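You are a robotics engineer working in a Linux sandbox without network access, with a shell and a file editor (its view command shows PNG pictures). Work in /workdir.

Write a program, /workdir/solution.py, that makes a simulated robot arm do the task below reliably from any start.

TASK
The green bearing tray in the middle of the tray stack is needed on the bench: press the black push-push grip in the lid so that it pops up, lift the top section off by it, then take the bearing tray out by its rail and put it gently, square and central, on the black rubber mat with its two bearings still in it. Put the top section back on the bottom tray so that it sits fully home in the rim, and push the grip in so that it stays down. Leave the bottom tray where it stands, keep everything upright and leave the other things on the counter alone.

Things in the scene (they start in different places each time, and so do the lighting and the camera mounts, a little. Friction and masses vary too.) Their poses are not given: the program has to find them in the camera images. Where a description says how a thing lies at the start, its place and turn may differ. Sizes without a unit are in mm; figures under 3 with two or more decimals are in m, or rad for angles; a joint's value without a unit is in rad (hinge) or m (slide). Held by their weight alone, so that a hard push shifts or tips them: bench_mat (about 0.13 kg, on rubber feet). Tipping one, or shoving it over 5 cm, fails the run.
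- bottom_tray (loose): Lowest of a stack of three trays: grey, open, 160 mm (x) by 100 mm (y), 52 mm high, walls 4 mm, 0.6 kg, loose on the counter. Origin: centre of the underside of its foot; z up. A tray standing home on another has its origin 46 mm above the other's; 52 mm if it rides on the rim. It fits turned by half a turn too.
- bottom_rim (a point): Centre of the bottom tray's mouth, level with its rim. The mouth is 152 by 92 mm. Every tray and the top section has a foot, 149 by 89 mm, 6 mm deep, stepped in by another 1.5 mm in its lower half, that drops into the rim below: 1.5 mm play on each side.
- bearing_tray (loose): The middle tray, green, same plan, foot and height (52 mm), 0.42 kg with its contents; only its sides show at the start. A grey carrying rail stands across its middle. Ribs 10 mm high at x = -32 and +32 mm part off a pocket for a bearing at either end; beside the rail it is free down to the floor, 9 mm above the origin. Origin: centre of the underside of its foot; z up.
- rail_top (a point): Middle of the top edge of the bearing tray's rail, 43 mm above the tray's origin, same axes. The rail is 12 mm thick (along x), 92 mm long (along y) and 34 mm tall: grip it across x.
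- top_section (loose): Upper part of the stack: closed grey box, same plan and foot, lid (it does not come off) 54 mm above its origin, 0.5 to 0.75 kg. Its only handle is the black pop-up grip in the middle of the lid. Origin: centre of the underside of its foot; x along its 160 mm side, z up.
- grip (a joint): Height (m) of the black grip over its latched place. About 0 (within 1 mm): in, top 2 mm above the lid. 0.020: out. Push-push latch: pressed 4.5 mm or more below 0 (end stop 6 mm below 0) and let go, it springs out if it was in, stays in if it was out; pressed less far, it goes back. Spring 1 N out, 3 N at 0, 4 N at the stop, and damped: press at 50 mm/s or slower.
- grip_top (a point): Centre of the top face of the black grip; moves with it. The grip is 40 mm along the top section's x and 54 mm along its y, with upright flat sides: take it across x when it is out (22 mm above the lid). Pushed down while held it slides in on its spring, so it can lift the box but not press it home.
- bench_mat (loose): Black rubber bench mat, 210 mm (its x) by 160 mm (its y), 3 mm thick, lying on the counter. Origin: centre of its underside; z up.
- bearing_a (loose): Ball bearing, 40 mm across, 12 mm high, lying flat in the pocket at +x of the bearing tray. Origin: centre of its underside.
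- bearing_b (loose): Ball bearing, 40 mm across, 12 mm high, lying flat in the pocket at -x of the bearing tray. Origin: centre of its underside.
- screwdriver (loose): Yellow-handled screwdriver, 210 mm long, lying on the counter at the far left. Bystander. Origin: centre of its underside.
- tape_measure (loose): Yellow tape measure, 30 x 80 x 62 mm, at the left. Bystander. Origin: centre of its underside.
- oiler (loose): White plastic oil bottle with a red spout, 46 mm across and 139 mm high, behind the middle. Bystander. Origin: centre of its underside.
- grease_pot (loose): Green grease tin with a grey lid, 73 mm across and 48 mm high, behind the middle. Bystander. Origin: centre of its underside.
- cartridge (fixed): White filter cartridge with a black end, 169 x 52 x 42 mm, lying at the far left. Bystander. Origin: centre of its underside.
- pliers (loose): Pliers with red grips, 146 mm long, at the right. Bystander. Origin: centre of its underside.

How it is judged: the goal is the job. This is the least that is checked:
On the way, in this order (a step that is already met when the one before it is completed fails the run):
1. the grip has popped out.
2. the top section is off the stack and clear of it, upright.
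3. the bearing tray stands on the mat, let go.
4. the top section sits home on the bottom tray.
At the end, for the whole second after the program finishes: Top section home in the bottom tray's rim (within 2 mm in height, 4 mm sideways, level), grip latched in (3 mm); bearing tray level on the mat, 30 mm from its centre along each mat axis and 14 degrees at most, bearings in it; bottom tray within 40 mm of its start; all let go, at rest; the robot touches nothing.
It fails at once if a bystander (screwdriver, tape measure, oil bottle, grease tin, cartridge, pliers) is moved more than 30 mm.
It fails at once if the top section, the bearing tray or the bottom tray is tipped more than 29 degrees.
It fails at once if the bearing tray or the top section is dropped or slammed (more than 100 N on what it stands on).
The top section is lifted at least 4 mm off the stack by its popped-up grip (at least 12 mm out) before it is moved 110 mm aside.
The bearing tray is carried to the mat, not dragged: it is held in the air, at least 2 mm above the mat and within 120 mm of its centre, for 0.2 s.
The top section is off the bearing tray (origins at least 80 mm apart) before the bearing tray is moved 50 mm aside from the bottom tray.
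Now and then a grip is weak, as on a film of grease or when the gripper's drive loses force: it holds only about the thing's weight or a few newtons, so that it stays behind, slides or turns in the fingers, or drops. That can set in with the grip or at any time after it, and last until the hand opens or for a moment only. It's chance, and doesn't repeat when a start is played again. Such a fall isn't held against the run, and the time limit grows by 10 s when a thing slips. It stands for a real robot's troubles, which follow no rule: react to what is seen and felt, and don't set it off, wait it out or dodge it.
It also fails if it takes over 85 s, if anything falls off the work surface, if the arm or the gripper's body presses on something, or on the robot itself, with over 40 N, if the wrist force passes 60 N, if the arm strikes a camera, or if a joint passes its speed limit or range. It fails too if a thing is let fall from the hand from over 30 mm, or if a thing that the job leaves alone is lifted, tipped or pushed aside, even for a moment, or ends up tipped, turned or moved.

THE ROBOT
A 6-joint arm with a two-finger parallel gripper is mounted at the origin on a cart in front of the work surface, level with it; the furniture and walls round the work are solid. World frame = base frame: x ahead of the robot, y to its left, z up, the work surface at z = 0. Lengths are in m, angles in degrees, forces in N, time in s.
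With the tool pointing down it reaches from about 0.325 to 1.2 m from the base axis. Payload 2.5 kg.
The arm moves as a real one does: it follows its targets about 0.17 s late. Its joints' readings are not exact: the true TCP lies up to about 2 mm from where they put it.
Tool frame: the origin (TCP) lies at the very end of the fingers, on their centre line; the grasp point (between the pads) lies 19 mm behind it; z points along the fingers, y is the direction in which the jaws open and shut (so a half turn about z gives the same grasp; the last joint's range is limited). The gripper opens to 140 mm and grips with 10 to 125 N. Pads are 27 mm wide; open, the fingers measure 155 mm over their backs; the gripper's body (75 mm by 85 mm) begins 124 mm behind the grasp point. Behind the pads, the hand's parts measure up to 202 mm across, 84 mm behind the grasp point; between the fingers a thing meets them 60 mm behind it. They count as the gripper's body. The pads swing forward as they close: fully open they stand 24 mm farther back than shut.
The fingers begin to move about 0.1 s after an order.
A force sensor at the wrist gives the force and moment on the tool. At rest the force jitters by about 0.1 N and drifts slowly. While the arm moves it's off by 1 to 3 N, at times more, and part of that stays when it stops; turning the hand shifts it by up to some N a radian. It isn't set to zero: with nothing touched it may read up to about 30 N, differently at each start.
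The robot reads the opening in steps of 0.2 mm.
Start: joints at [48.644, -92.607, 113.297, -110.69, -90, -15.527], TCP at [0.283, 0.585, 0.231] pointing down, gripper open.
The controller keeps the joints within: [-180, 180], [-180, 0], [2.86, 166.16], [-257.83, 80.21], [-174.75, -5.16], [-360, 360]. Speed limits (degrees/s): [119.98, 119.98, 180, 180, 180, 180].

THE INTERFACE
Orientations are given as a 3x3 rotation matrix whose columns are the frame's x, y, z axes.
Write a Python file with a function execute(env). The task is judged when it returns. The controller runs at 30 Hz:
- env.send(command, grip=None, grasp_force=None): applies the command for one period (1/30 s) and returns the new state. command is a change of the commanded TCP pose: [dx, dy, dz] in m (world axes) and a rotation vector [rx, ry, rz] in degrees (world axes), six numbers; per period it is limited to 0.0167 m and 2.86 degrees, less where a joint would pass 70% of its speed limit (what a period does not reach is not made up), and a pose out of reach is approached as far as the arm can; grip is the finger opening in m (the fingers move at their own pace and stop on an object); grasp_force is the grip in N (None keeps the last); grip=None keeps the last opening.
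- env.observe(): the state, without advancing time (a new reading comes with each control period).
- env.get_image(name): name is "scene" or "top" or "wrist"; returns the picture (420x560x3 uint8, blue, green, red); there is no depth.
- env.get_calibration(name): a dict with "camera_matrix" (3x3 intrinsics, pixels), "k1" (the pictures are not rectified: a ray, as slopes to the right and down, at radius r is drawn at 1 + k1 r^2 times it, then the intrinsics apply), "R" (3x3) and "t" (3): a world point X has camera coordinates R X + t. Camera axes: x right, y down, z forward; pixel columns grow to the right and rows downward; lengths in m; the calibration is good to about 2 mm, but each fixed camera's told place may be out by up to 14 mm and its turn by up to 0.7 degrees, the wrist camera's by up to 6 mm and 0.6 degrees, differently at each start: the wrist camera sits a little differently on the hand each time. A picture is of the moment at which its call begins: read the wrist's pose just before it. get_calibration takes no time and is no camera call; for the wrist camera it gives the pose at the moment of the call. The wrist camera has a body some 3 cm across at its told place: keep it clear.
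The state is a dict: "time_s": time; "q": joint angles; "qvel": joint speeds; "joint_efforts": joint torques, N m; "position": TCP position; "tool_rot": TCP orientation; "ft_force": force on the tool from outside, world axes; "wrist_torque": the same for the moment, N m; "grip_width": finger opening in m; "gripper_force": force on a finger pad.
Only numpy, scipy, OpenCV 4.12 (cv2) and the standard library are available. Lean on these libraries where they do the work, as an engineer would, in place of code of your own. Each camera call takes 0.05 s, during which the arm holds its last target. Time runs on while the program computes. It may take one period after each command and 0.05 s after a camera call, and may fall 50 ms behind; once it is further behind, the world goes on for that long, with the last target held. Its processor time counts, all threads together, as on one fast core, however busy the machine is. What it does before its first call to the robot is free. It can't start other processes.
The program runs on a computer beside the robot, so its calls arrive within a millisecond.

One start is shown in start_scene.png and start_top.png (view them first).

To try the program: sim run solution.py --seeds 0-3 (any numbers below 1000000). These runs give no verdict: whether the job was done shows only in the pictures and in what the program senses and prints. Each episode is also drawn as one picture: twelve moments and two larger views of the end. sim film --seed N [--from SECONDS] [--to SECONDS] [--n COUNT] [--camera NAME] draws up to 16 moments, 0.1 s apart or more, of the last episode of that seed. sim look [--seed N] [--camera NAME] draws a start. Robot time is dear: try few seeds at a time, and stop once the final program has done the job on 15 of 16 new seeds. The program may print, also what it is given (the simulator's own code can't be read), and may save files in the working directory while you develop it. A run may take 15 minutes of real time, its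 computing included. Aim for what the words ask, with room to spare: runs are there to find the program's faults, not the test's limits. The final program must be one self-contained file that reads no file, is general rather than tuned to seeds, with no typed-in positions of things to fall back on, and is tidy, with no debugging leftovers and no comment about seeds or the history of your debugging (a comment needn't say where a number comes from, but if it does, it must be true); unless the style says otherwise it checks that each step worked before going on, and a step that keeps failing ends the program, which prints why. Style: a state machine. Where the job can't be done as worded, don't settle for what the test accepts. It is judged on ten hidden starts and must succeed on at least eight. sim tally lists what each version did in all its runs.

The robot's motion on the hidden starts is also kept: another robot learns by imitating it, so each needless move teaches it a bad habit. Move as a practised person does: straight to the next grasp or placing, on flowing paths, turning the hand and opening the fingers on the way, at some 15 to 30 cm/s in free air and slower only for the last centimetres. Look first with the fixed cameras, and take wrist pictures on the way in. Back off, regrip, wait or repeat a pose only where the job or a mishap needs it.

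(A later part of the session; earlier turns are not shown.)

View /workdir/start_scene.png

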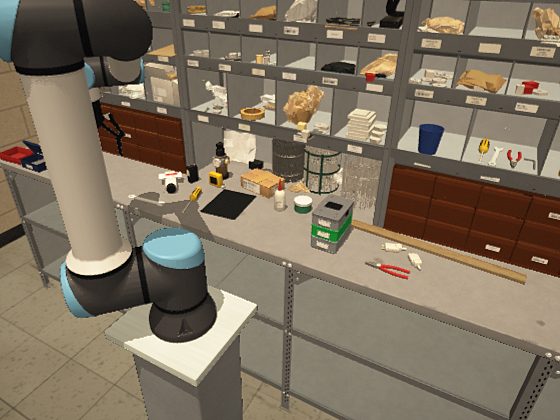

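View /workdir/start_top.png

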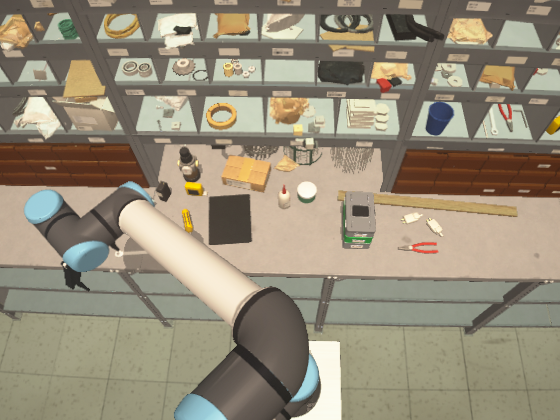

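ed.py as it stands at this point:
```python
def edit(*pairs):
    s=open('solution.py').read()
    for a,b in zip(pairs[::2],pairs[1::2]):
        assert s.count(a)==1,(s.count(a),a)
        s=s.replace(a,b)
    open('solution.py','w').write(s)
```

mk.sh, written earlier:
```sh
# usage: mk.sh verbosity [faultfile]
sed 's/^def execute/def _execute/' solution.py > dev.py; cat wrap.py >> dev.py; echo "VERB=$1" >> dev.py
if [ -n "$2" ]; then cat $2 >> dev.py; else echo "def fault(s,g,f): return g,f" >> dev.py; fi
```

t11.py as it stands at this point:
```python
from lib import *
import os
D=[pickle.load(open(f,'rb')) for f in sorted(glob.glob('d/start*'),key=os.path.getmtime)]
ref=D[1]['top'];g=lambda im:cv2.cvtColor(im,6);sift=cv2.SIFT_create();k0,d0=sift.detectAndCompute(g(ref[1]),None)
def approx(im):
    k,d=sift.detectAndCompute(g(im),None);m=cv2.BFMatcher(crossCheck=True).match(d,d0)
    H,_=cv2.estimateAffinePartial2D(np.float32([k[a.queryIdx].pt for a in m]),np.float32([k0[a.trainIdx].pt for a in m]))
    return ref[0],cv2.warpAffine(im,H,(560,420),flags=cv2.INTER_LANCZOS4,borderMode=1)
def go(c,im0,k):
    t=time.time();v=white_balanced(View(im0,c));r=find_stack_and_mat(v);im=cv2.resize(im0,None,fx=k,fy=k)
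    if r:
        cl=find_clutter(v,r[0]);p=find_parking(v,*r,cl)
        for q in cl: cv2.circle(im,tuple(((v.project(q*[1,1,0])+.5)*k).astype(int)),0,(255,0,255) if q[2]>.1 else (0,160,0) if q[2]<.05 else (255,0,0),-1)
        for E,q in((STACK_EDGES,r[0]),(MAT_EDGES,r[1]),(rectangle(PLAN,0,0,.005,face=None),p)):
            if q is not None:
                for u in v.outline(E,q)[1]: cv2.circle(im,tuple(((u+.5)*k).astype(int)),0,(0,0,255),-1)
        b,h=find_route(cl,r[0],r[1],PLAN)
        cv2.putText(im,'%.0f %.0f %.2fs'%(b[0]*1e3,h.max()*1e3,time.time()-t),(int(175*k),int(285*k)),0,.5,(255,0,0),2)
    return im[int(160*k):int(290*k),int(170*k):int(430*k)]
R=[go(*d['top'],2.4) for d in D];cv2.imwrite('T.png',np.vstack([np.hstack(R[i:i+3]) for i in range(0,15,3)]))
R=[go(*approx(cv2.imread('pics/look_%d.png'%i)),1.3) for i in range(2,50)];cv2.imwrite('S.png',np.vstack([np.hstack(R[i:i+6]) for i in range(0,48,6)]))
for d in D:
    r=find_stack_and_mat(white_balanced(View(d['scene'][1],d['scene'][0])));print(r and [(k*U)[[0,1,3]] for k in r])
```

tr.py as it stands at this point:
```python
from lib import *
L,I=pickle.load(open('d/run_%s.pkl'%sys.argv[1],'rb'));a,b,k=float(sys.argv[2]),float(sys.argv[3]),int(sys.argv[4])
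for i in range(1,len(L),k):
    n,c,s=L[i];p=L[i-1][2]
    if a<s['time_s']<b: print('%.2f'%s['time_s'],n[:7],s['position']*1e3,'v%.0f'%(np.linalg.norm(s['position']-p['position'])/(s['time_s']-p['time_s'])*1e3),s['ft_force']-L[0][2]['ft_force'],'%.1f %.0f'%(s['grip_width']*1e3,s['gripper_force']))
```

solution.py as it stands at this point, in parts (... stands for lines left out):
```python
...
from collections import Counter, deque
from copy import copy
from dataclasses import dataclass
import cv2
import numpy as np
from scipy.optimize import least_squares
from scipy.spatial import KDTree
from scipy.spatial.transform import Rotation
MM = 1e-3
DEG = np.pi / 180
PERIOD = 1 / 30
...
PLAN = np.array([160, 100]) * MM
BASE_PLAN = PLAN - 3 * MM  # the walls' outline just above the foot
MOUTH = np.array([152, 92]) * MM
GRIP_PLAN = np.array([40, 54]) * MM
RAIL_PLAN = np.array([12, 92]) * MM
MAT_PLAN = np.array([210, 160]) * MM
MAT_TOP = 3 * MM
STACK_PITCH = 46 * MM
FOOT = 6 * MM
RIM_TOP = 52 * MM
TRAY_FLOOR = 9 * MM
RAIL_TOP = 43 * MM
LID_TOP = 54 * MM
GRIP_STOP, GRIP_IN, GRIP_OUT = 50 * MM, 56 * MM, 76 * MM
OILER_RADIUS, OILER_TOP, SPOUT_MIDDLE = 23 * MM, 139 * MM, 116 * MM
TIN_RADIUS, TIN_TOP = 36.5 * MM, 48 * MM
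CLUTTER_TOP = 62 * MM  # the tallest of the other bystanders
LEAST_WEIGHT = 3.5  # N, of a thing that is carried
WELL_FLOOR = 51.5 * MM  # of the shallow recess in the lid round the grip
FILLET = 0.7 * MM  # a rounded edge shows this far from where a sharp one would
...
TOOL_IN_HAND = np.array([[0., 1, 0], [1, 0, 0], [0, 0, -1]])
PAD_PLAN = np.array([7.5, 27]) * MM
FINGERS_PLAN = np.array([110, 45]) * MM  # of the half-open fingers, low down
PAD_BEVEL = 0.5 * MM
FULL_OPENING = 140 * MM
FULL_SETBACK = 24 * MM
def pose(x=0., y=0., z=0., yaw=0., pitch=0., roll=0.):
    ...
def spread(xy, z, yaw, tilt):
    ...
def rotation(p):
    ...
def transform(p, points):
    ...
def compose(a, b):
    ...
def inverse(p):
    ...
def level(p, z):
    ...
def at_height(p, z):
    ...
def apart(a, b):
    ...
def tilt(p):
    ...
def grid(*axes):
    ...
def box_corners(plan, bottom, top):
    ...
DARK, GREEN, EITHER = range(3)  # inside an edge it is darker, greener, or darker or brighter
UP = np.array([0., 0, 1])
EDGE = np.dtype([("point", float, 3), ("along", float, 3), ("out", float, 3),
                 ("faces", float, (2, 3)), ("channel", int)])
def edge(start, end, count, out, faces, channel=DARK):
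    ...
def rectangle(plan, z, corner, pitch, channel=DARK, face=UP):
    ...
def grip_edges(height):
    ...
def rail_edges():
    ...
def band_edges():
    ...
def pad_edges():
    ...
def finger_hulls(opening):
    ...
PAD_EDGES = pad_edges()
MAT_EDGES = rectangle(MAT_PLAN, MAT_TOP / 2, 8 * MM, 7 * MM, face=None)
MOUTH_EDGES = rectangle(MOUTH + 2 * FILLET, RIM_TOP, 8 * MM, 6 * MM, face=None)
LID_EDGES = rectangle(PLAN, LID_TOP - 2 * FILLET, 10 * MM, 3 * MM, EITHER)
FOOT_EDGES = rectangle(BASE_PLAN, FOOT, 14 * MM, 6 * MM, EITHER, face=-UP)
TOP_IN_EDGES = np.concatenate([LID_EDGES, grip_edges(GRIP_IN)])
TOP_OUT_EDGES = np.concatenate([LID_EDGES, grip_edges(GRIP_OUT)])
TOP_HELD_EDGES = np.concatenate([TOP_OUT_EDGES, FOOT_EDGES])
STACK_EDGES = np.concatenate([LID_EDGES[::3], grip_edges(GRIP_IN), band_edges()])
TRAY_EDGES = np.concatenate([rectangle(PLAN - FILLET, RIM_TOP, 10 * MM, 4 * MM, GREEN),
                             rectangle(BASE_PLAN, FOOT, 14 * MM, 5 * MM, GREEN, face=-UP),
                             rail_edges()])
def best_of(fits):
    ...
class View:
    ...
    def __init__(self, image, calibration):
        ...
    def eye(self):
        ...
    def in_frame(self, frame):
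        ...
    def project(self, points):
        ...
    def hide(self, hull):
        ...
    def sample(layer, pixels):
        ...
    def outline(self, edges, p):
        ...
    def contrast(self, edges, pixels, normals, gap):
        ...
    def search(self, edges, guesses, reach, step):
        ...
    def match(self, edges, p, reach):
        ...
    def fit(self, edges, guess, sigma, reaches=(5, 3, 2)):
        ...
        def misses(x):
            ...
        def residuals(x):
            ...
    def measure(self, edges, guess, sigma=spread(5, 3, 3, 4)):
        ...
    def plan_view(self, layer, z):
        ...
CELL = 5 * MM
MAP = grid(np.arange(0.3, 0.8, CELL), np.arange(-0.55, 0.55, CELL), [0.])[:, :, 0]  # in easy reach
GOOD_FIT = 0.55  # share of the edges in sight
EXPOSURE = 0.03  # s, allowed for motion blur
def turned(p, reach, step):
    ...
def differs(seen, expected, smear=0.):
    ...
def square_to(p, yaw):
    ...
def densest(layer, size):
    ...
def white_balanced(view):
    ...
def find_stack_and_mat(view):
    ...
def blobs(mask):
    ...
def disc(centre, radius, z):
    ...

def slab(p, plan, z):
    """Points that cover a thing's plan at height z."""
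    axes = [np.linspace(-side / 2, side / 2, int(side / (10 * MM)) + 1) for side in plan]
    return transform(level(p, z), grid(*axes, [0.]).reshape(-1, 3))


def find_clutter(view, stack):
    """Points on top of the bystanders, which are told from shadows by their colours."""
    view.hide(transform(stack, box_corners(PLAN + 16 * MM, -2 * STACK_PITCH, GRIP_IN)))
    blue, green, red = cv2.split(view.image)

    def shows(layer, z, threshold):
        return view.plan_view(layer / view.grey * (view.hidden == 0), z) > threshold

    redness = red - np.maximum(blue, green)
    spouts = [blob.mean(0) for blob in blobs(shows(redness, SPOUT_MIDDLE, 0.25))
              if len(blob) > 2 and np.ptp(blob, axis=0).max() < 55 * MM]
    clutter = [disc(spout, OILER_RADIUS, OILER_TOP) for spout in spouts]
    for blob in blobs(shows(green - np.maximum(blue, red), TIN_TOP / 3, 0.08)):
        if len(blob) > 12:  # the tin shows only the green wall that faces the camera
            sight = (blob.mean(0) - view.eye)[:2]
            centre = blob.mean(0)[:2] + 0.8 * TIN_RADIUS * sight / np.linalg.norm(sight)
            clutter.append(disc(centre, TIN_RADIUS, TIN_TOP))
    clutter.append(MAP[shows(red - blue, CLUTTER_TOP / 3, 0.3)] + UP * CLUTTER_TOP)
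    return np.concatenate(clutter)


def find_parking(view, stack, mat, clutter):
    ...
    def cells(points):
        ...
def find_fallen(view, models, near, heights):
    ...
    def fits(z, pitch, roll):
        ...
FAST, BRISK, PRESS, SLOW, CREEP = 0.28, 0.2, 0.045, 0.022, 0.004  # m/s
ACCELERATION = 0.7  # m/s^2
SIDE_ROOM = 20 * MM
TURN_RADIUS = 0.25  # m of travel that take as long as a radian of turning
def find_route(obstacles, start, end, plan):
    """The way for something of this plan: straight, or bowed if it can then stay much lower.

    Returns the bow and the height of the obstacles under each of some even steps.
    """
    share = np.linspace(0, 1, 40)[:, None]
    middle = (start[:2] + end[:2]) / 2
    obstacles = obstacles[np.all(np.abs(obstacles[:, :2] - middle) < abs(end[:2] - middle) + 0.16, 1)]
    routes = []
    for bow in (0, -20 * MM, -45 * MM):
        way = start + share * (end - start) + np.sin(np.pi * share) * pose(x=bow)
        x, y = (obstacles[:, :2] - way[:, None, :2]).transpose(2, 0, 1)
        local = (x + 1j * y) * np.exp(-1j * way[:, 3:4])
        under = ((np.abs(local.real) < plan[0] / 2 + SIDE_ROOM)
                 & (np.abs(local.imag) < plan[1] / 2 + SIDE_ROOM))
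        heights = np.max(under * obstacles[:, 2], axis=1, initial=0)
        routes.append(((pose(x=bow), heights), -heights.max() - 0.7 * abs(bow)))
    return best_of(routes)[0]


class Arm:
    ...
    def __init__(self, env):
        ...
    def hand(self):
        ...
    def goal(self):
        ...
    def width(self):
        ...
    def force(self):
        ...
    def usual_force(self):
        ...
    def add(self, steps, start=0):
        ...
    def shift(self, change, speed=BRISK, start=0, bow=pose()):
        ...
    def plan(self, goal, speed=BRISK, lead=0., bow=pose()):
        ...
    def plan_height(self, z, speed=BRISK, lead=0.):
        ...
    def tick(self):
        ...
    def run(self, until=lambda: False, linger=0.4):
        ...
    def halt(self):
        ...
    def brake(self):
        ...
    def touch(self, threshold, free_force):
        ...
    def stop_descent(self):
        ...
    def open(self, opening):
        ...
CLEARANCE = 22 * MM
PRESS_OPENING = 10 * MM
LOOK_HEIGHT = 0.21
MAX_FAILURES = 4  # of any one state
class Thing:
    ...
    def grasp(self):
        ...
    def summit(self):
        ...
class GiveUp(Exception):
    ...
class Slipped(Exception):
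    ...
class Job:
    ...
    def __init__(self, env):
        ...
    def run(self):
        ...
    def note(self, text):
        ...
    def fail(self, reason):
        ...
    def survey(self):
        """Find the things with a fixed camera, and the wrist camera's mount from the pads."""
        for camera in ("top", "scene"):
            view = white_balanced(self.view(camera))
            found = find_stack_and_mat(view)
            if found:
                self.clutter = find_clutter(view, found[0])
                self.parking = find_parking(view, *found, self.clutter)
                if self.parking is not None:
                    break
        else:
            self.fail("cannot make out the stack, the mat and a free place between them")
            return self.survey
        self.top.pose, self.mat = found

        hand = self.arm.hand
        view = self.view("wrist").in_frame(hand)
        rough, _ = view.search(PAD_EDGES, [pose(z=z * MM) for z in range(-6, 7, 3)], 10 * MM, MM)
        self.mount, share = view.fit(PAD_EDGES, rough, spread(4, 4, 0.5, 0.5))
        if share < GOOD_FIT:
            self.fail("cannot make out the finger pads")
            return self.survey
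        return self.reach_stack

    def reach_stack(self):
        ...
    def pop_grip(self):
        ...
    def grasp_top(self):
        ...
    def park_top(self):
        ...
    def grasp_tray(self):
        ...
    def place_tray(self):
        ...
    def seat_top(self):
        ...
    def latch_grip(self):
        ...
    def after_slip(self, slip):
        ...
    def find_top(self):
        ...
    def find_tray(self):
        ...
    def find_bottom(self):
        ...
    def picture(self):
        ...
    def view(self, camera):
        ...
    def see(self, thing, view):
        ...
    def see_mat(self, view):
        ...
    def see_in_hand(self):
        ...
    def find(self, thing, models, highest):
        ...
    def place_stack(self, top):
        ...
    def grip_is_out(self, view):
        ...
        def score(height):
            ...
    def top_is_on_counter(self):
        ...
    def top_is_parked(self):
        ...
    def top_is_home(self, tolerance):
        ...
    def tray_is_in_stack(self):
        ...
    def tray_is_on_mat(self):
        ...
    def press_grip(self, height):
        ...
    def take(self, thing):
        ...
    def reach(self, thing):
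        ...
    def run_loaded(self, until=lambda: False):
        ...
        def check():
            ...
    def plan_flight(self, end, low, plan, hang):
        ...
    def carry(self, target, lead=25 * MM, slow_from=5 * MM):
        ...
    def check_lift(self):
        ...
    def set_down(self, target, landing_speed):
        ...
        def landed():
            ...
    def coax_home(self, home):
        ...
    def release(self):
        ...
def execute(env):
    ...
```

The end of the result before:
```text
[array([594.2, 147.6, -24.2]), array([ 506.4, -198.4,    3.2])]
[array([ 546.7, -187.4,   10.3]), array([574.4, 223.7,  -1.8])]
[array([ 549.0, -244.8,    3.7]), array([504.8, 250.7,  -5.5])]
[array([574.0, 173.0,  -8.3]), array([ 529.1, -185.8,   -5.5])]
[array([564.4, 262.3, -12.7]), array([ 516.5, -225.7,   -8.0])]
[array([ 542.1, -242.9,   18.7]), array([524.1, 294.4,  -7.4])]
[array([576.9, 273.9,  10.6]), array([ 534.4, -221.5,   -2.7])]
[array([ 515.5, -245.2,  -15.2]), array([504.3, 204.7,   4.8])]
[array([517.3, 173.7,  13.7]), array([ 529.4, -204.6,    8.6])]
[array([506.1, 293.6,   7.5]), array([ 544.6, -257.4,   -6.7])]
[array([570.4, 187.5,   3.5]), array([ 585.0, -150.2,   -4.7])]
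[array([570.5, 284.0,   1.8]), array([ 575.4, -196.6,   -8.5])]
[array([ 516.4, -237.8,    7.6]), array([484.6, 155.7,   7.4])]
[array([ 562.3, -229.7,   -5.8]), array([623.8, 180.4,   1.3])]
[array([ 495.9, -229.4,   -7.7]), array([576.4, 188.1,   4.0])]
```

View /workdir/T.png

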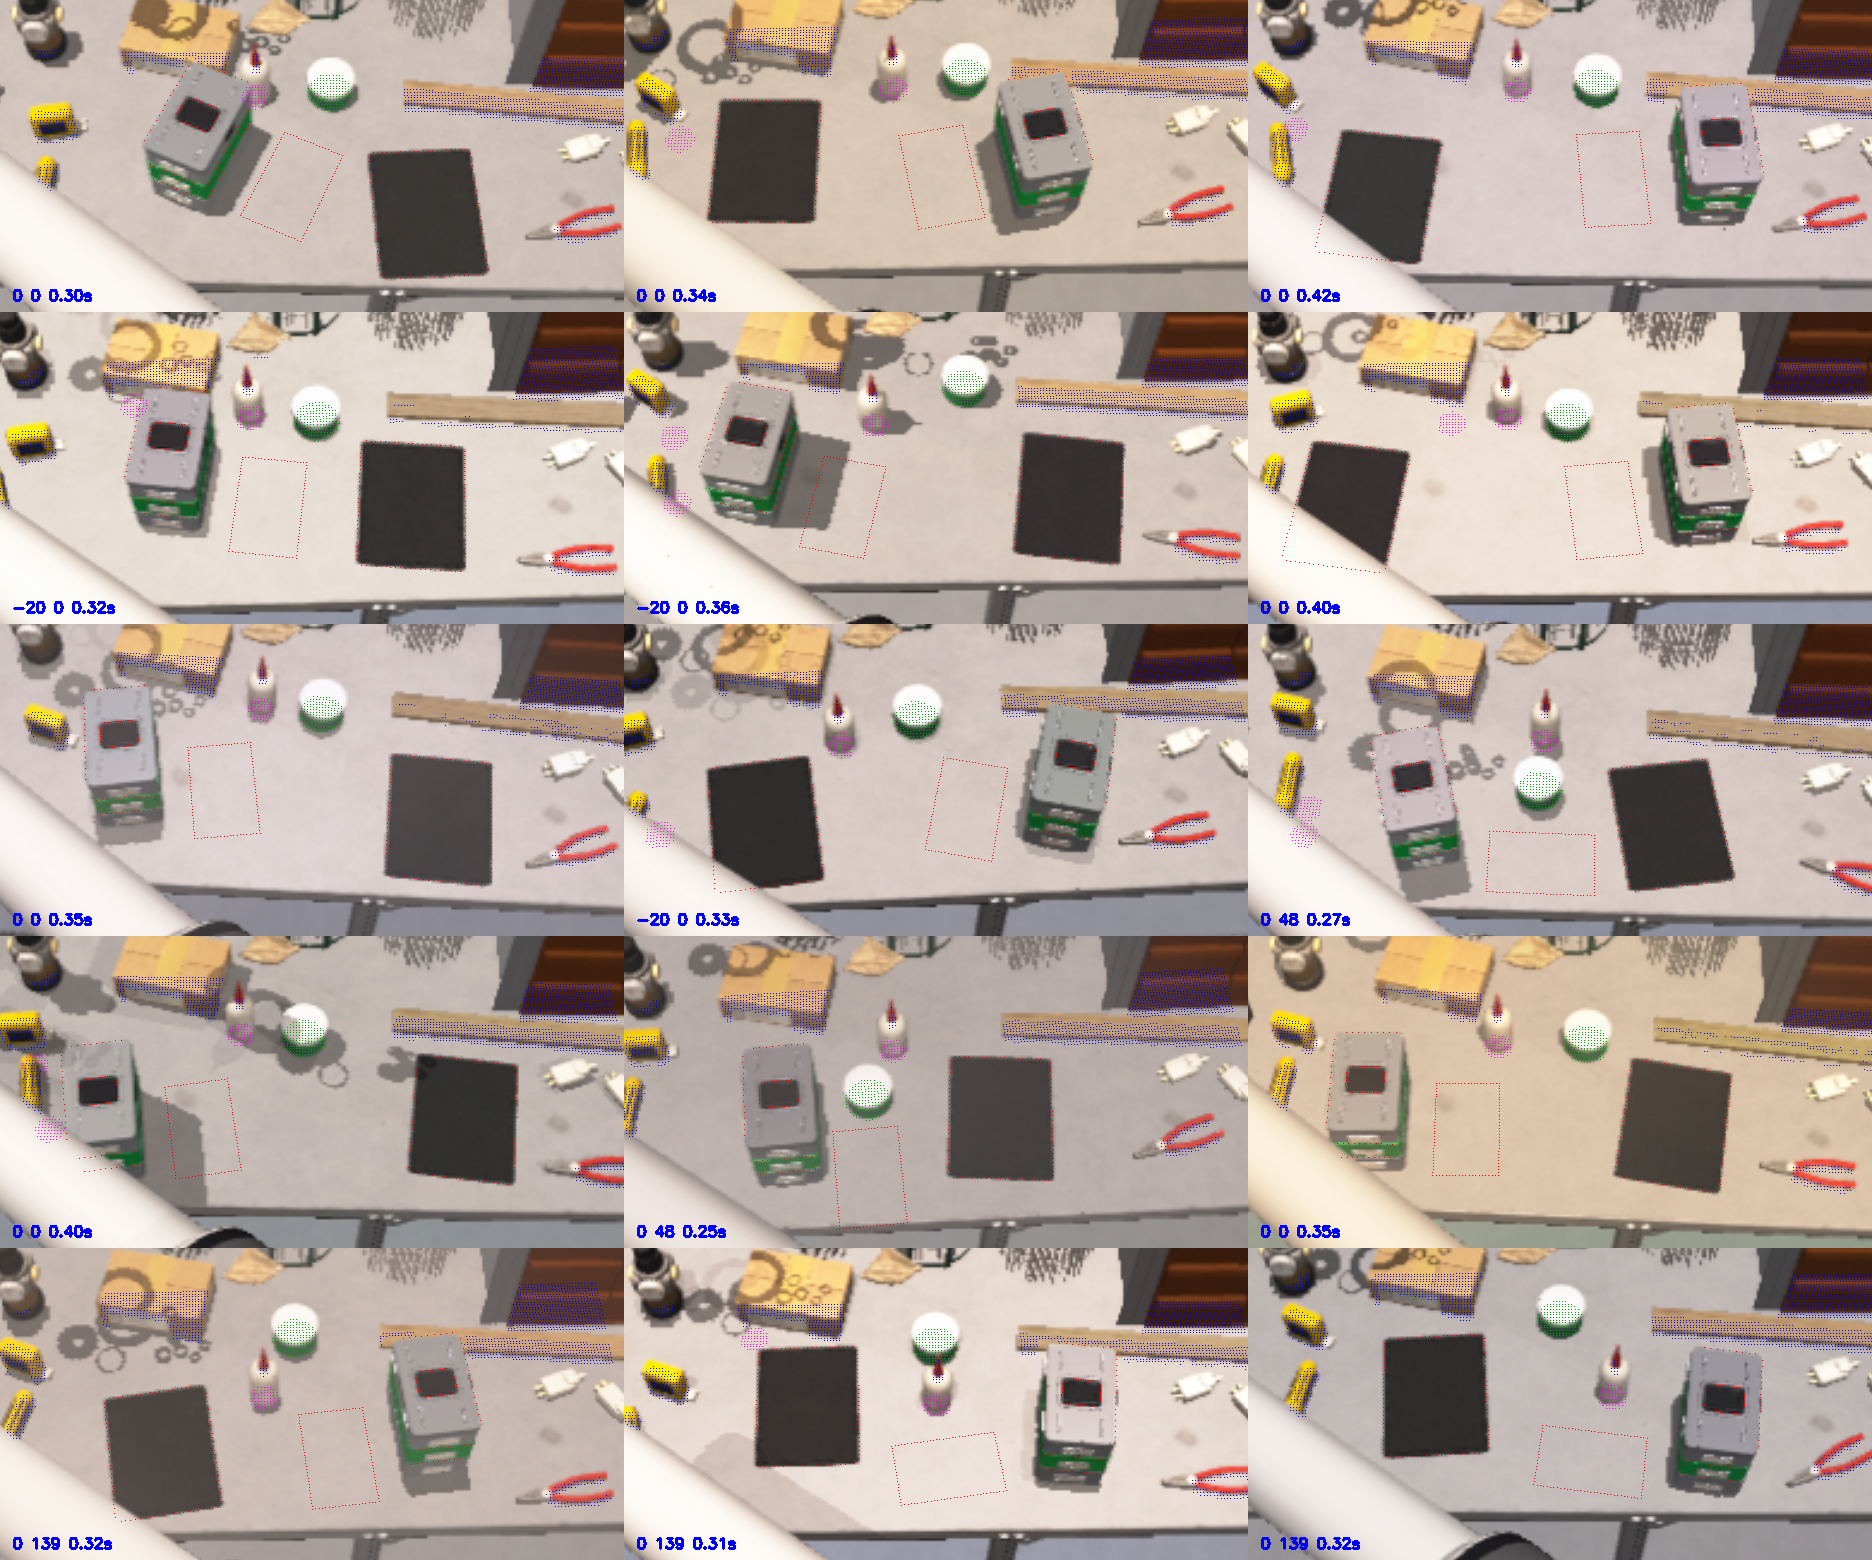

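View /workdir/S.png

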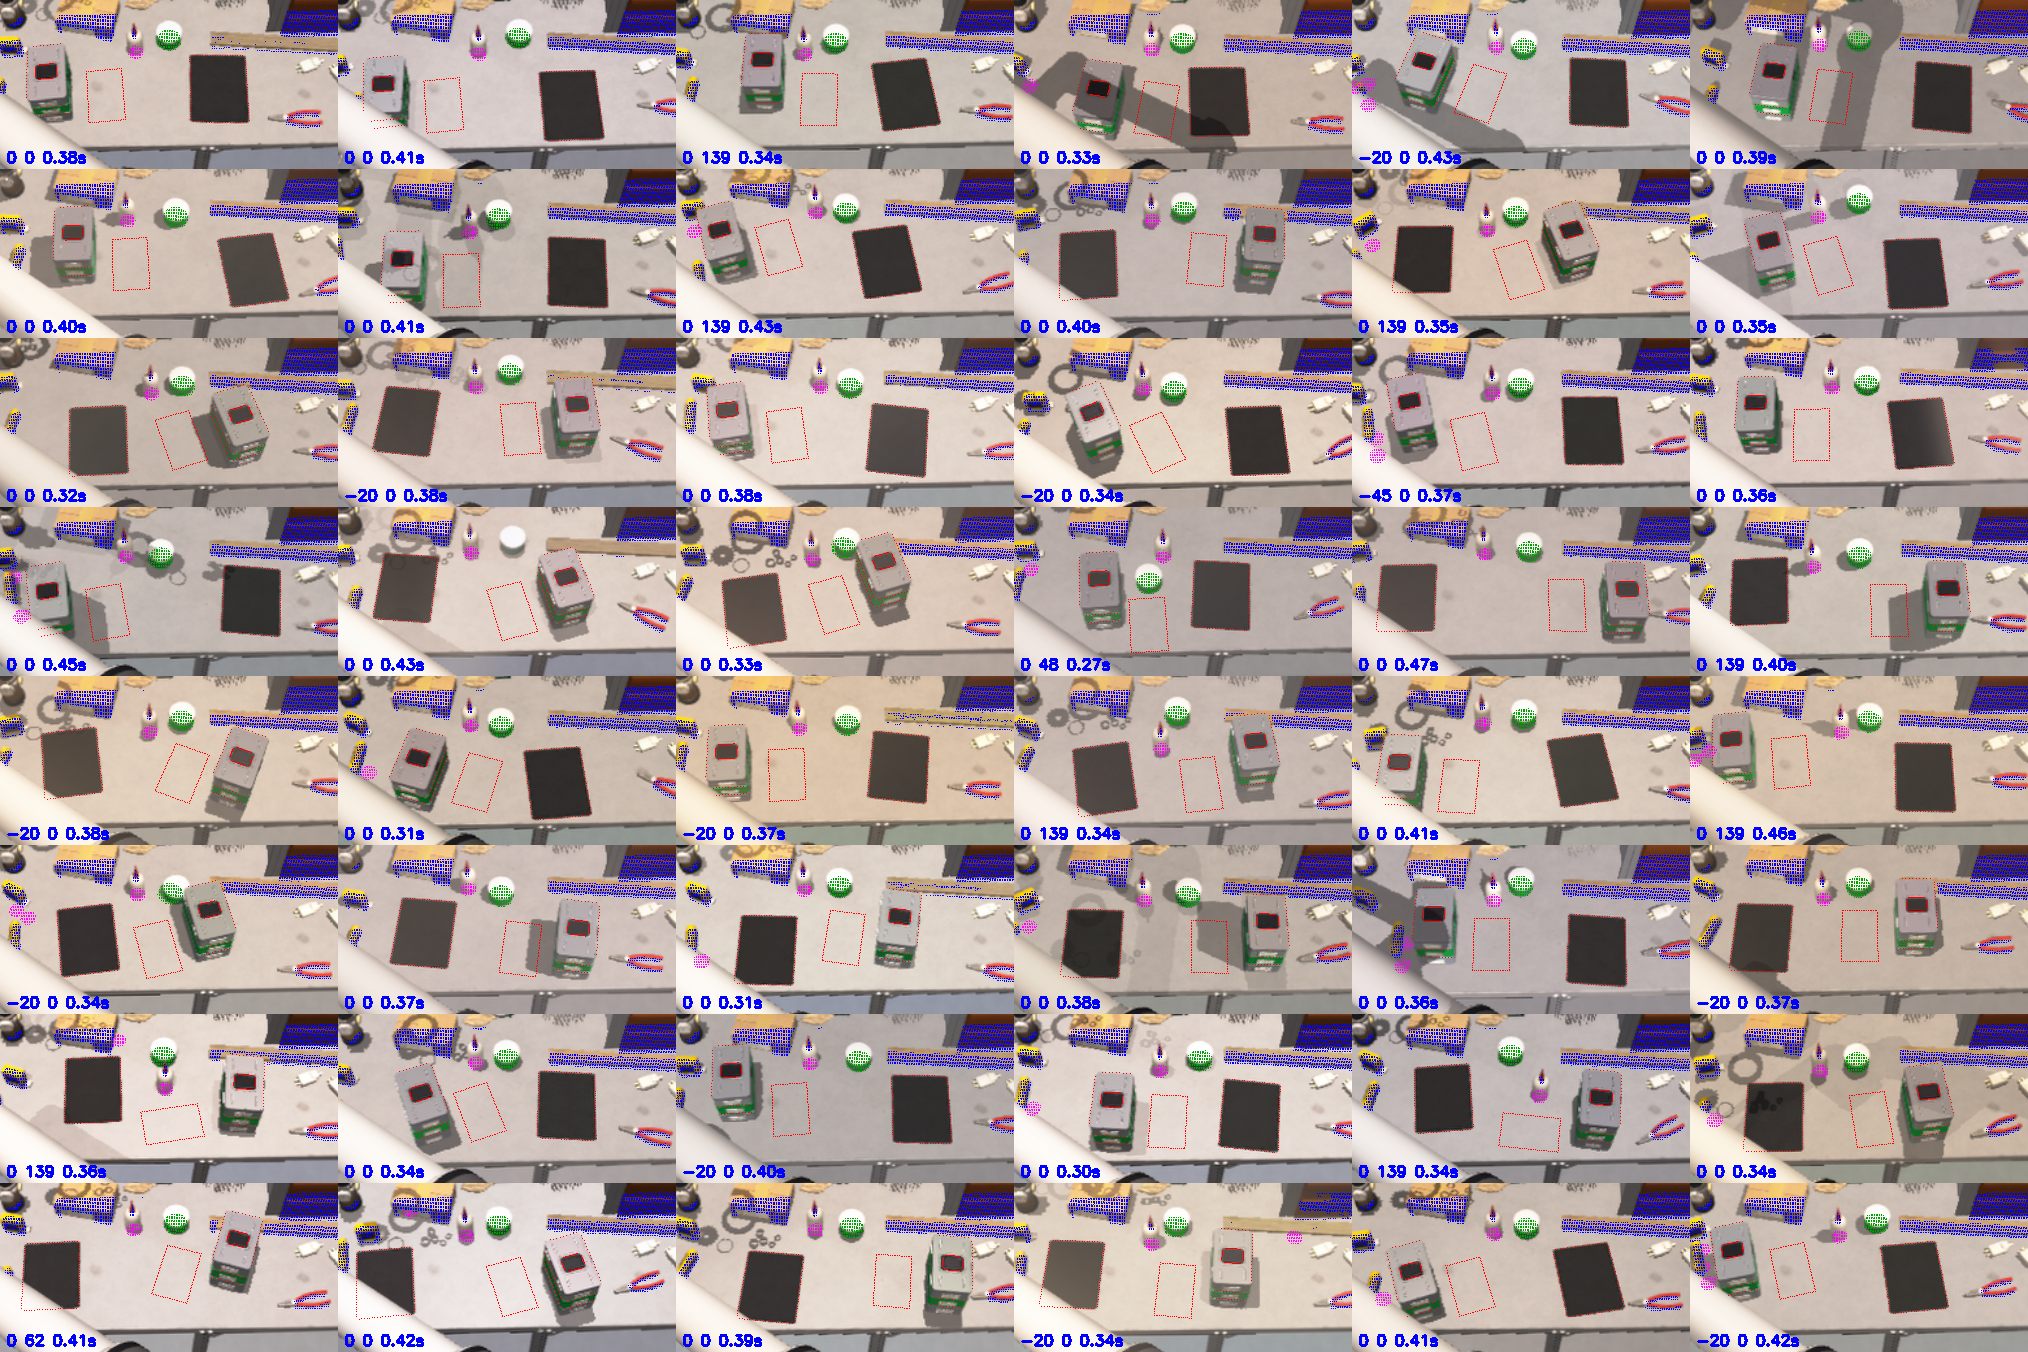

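```bash
cd /workdir; python3 - <<'E'
from ed import edit
edit("redness = red - np.maximum(blue, green)","redness = red - np.maximum(blue, 2 * green - blue)  # none in yellow and brown",
"SPOUT_MIDDLE, 0.25","SPOUT_MIDDLE, 0.18",
"shows(green - np.maximum(blue, red), TIN_TOP / 3, 0.08)","shows(green - np.maximum(red, (red + blue) / 2), TIN_TOP / 3, 0.08)",
"def find_clutter(view, stack):","def find_clutter(view, stack, mat):",
"    blue, green, red = cv2.split(view.image)\n","    view.hide(transform(mat, box_corners(MAT_PLAN, 0, MAT_TOP)))\n    blue, green, red = cv2.split(view.image)\n",
"find_clutter(view, found[0])","find_clutter(view, *found)","-45 * MM):","-45 * MM, -70 * MM):",
"""    obstacles = obstacles[np.all(np.abs(obstacles[:, :2] - middle) < abs(end[:2] - middle) + 0.16, 1)]
""","""    reach = np.abs(end[:2] - middle) + 0.18
    obstacles = obstacles[np.all(np.abs(obstacles[:, :2] - middle) < reach, axis=1)]
""")
E
sed -i 's/find_clutter(v,r\[0\])/find_clutter(v,*r)/; s/^        b,h=find_route.*/&;print(((cl[:,2]>.1).sum()+33)\/\/66,((cl[:,2]<.05).sum()+80)\/\/167,sep="",end=" ")/' t11.py; python3 t11.py | head -1 | cut -c1-190; sed -i 's/r\[1\]<.65/r[1]<.55/' wrap.py; sh mk.sh 1; for s in 100 107 221 240; do sim run dev.py --seeds $s | tr -s ' '; done
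```

```text
21 11 21 21 11 21 11 11 21 21 11 11 11 21 21 11 11 11 11 11 11 11 11 11 11 11 11 11 21 21 11 11 11 11 10 11 11 11 21 21 11 11 11 11 11 11 11 21 11 21 11 11 11 11 11 11 11 11 11 11 31 21 21 [
seed 100: ran (22.15 s, 0.37 s of it while the program computed)
 peaks (forces smoothed over 0.04 s; joint_speed as a share of its limit): {'wrist_N': 11.49, 'joint_speed': 0.27}
 printed:
 0.5 survey F0 [550.1 214.3 92.0 -10.5 0.0 0.0] 
 fit ['TOP_IN_EDGES'] [560.6 233.1 92.0 -10.2 0.0 0.0] 0.48
 2.5 reach_stack F3 [559.4 236.0 92.0 -10.7 0.0 0.0] 
 grip in/out ['0.56', '1.99']
 4.8 pop_grip F12 [558.4 235.5 91.1 -10.6 0.0 0.0] 
 5.2 grasp_top F1 [558.4 235.5 91.1 -10.6 0.0 0.0] 
 7.7 park_top F8 [529.2 96.8 -0.9 -10.7 0.0 0.0] 
 9.7 grasp_tray F6 [558.4 235.5 45.1 -10.6 0.0 0.0] [ 521.8 -186.6 7.2]
 13.5 place_tray F8 [ 521.0 -189.3 3.1 7.2 0.0 0.0] [ 521.0 -189.0 7.3]
 15.7 grasp_top F3 [529.2 96.8 -0.9 -10.7 0.0 0.0] 
 18.1 seat_top F8 [558.5 235.6 45.2 -10.6 0.1 -0.0] 
 grip in/out ['1.64', '0.74']
 20.9 latch_grip F13 [558.5 235.6 45.1 -10.6 0.1 -0.0] 
 20.8 s: done: bearing tray on the mat, top section home, grip latched
 d/run_3445.pkl
seed 100 drawn, picture: /workdir/pics/film_49_100.png
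1 run
seed 107: ran (24.18 s, 0.27 s of it while the program computed)
 peaks (forces smoothed over 0.04 s; joint_speed as a share of its limit): {'wrist_N': 13.89, 'joint_speed': 0.46}
 printed:
 0.4 survey F0 [521.6 171.3 92.0 14.2 0.0 0.0] 
 2.4 reach_stack F3 [526.5 187.4 92.0 13.5 0.0 0.0] 
 grip in/out ['0.80', '2.00']
 4.8 pop_grip F13 [526.3 186.5 91.1 13.3 0.0 0.0] 
 5.1 grasp_top F1 [526.3 186.5 91.1 13.3 0.0 0.0] 
 8.1 park_top F8 [464.7 1.2 -0.9 88.5 0.0 0.0] 
 10.8 grasp_tray F6 [526.3 186.5 45.1 13.3 0.0 0.0] [ 537.3 -194.9 8.4]
 14.7 place_tray F8 [ 536.9 -195.9 2.9 8.7 0.0 0.0] [ 536.8 -195.8 8.7]
 17.1 grasp_top F4 [464.7 1.2 -0.9 88.5 0.0 0.0] 
 20.1 seat_top F8 [526.5 186.5 45.2 13.3 0.0 0.0] 
 grip in/out ['2.00', '0.98']
 22.9 latch_grip F16 [526.5 186.5 45.1 13.3 0.0 0.0] 
 22.8 s: done: bearing tray on the mat, top section home, grip latched
 d/run_2355.pkl
seed 107 drawn, picture: /workdir/pics/film_50_107.png
1 run
seed 221: ran (21.57 s, 0.23 s of it while the program computed)
 peaks (forces smoothed over 0.04 s; joint_speed as a share of its limit): {'wrist_N': 13.5, 'joint_speed': 0.26}
 printed:
 0.3 survey F0 [527.2 180.3 92.0 2.0 0.0 0.0] 
 2.4 reach_stack F3 [534.2 180.0 92.0 2.8 0.0 0.0] 
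 grip in/out ['0.64', '1.98']
 4.8 pop_grip F12 [534.0 179.2 91.1 2.8 0.0 0.0] 
 5.0 grasp_top F1 [534.0 179.2 91.1 2.8 0.0 0.0] 
 7.4 park_top F8 [462.0 59.7 -0.9 2.8 0.0 0.0] 
 9.5 grasp_tray F5 [534.0 179.2 45.1 2.8 0.0 0.0] [ 549.3 -148.5 -5.5]
 13.1 place_tray F12 [ 553.8 -149.0 3.1 -4.8 0.0 0.0] [ 553.6 -148.9 -4.8]
 15.1 grasp_top F3 [462.0 59.7 -0.9 2.8 0.0 0.0] 
 17.5 seat_top F8 [534.2 179.3 45.2 2.8 0.0 -0.0] 
 grip in/out ['1.93', '0.70']
 20.3 latch_grip F15 [534.2 179.3 45.1 2.8 0.0 -0.0] 
 20.2 s: done: bearing tray on the mat, top section home, grip latched
 d/run_44325.pkl
seed 221 drawn, picture: /workdir/pics/film_51_221.png
1 run
seed 240: ran (27.39 s, 0.28 s of it while the program computed)
 peaks (forces smoothed over 0.04 s; joint_speed as a share of its limit): {'wrist_N': 13.88, 'joint_speed': 0.42}
 printed:
 0.4 survey F0 [ 483.8 -251.4 92.0 -7.8 0.0 0.0] 
 3.8 reach_stack F4 [ 496.5 -242.5 92.0 -7.7 0.0 0.0] 
 grip in/out ['0.51', '2.00']
 6.2 pop_grip F14 [ 496.1 -243.1 91.1 -7.9 0.0 0.0] 
 6.5 grasp_top F1 [ 496.1 -243.1 91.1 -7.9 0.0 0.0] 
 9.7 park_top F8 [467.6 -61.1 -0.9 -97.7 0.0 0.0] 
 12.5 grasp_tray F6 [ 496.1 -243.1 45.1 -7.9 0.0 0.0] [581.2 178.9 3.5]
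 17.3 place_tray F15 [581.7 175.6 2.9 3.9 0.0 -0.0] [581.5 175.7 3.9]
 20.0 grasp_top F3 [467.6 -61.1 -0.9 -97.7 0.0 0.0] 
 23.2 seat_top F8 [ 496.2 -243.2 45.8 -7.9 0.0 0.0] 
 grip in/out ['2.00', '0.83']
 26.1 latch_grip F15 [ 496.2 -243.2 45.1 -7.9 0.0 0.0] 
 26.0 s: done: bearing tray on the mat, top section home, grip latched
 d/run_33382.pkl
seed 240 drawn, picture: /workdir/pics/film_52_240.png
1 run
```

```bash
cd /workdir; sed -n '1,/return ref/p' t11.py > t12.py; cat >> t12.py <<'E'
A=[d['top'] for d in D]+[approx(cv2.imread('pics/look_%d.png'%i)) for i in range(2,50)]
for i,(c,im) in enumerate(A):
    v=white_balanced(View(im,c));r=find_stack_and_mat(v);find_clutter(v,*r);b,g_,r_=cv2.split(v.image)
    sh=lambda l,z:v.plan_view(l/v.grey*(v.hidden==0),z)
    red=sh(r_-np.maximum(b,2*g_-b),SPOUT_MIDDLE);gr=sh(g_-np.maximum(r_,(r_+b)/2),.016)
    sp=[((k.mean(0)*1e3)[:2].round().tolist(),len(k)) for k in blobs(red>.18) if len(k)>2 and np.ptp(k,axis=0).max()<.055]
    tn=[[len(k) for k in blobs(gr>t) if len(k)>3] for t in (.08,.05,.035)]
    print(i,sp if len(sp)>1 else sp[0][1],tn)
R=[]
for f in('44325','33382'):
    R.append(np.hstack([v.image for t,s,v,h in views('d/run_%s.pkl'%f) if t in('grasp_top','seat_top')][:3]))
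cv2.imwrite('W.png',np.vstack(R))
E
python3 t12.py
```

View /workdir/W.png

View /workdir/pics/film_52_240.png

```text
0 [([686.0, 544.0], 5), ([713.0, 65.0], 18)] [[55], [7, 62], [8, 69]]
1 18 [[54], [61], [65]]
2 [([674.0, 542.0], 12), ([705.0, 31.0], 18)] [[53], [57], [5, 64]]
3 [([659.0, 542.0], 12), ([681.0, 51.0], 17)] [[47], [54], [55]]
4 16 [[56], [66], [73, 4]]
5 [([672.0, 541.0], 12), ([686.0, 40.0], 18)] [[47], [49, 6], [52, 8, 23]]
6 15 [[39], [51], [56]]
7 16 [[53], [57], [68]]
8 [([673.0, -15.0], 17), ([674.0, 538.0], 27)] [[46], [51], [55, 5, 5, 7, 5]]
9 [([689.0, 70.0], 21), ([673.0, 542.0], 9)] [[55], [62], [5, 72]]
10 16 [[39], [49], [52]]
11 19 [[44], [1105, 16, 267, 240, 8, 4, 54, 7], [1326, 558, 476, 6, 23, 5, 64, 11, 10]]
12 15 [[49], [62], [67]]
13 [([604.0, -39.0], 16), ([678.0, 541.0], 11)] [[41], [6, 45], [12, 5, 48]]
14 [([567.0, -106.0], 20), ([660.0, 543.0], 4)] [[56], [64], [70]]
15 17 [[53], [59], [4, 6, 61]]
16 18 [[55], [59], [61]]
17 17 [[51], [59], [62]]
18 20 [[55], [60], [71, 6]]
19 19 [[56], [63], [67]]
20 18 [[56], [62], [65]]
21 15 [[48], [60], [66]]
22 17 [[55], [63], [69]]
23 15 [[49], [60], [6, 5, 66]]
24 12 [[50], [60], [64]]
25 18 [[52], [5, 59], [5, 28, 23, 61, 11]]
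26 18 [[62], [65], [69]]
27 15 [[41], [49], [59]]
28 [([650.0, -356.0], 7), ([673.0, 64.0], 15)] [[46], [59], [30, 26, 64]]
29 [([650.0, -509.0], 5), ([674.0, 45.0], 16)] [[32], [44], [4, 49, 8]]
30 15 [[52], [56], [4, 61]]
31 18 [[52], [58], [64]]
32 19 [[49], [54], [4, 59]]
33 19 [[55], [63], [67]]
34 13 [[], [28], [6, 41]]
35 13 [[35], [39], [6, 4, 5, 41]]
36 18 [[35], [46], [52]]
37 15 [[41], [51], [55]]
38 [([572.0, 523.0], 3), ([637.0, 105.0], 18)] [[50], [62], [66]]
39 [([641.0, -525.0], 13), ([649.0, 29.0], 14)] [[41], [52], [5, 59]]
40 18 [[50], [62], [73, 7, 8, 6, 4, 64]]
41 19 [[44], [817, 222, 152, 9, 55, 7], [868, 454, 285, 7, 21, 8, 62, 10, 9]]
42 13 [[50], [60], [65]]
43 14 [[51], [59], [4, 63]]
44 17 [[52], [60], [4, 67, 10]]
45 18 [[27], [33], [4, 5, 37, 6]]
46 17 [[46], [54], [57]]
47 [([590.0, 533.0], 4), ([688.0, 90.0], 20)] [[50], [58], [62]]
48 17 [[52], [58], [70]]
49 [([571.0, 518.0], 8), ([649.0, 52.0], 23)] [[56], [65], [70]]
50 19 [[48], [58], [65]]
51 18 [[37], [5, 47], [11, 48]]
52 19 [[58], [65], [70]]
53 17 [[51], [60], [70]]
54 15 [[52], [57], [62, 8]]
55 16 [[57], [59], [65]]
56 16 [[53], [61], [209, 194, 244, 224, 33, 40, 72]]
57 18 [[51], [59], [4, 66, 4]]
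58 16 [[52], [59], [65]]
59 17 [[55], [61], [65]]
60 [([634.0, 64.0], 16), ([690.0, -530.0], 11), ([690.0, -474.0], 6)] [[37], [46], [4, 54]]
61 [([566.0, 515.0], 16), ([667.0, 52.0], 19)] [[52], [58], [64]]
62 [([568.0, 507.0], 12), ([658.0, 31.0], 19)] [[57], [63], [68]]
```

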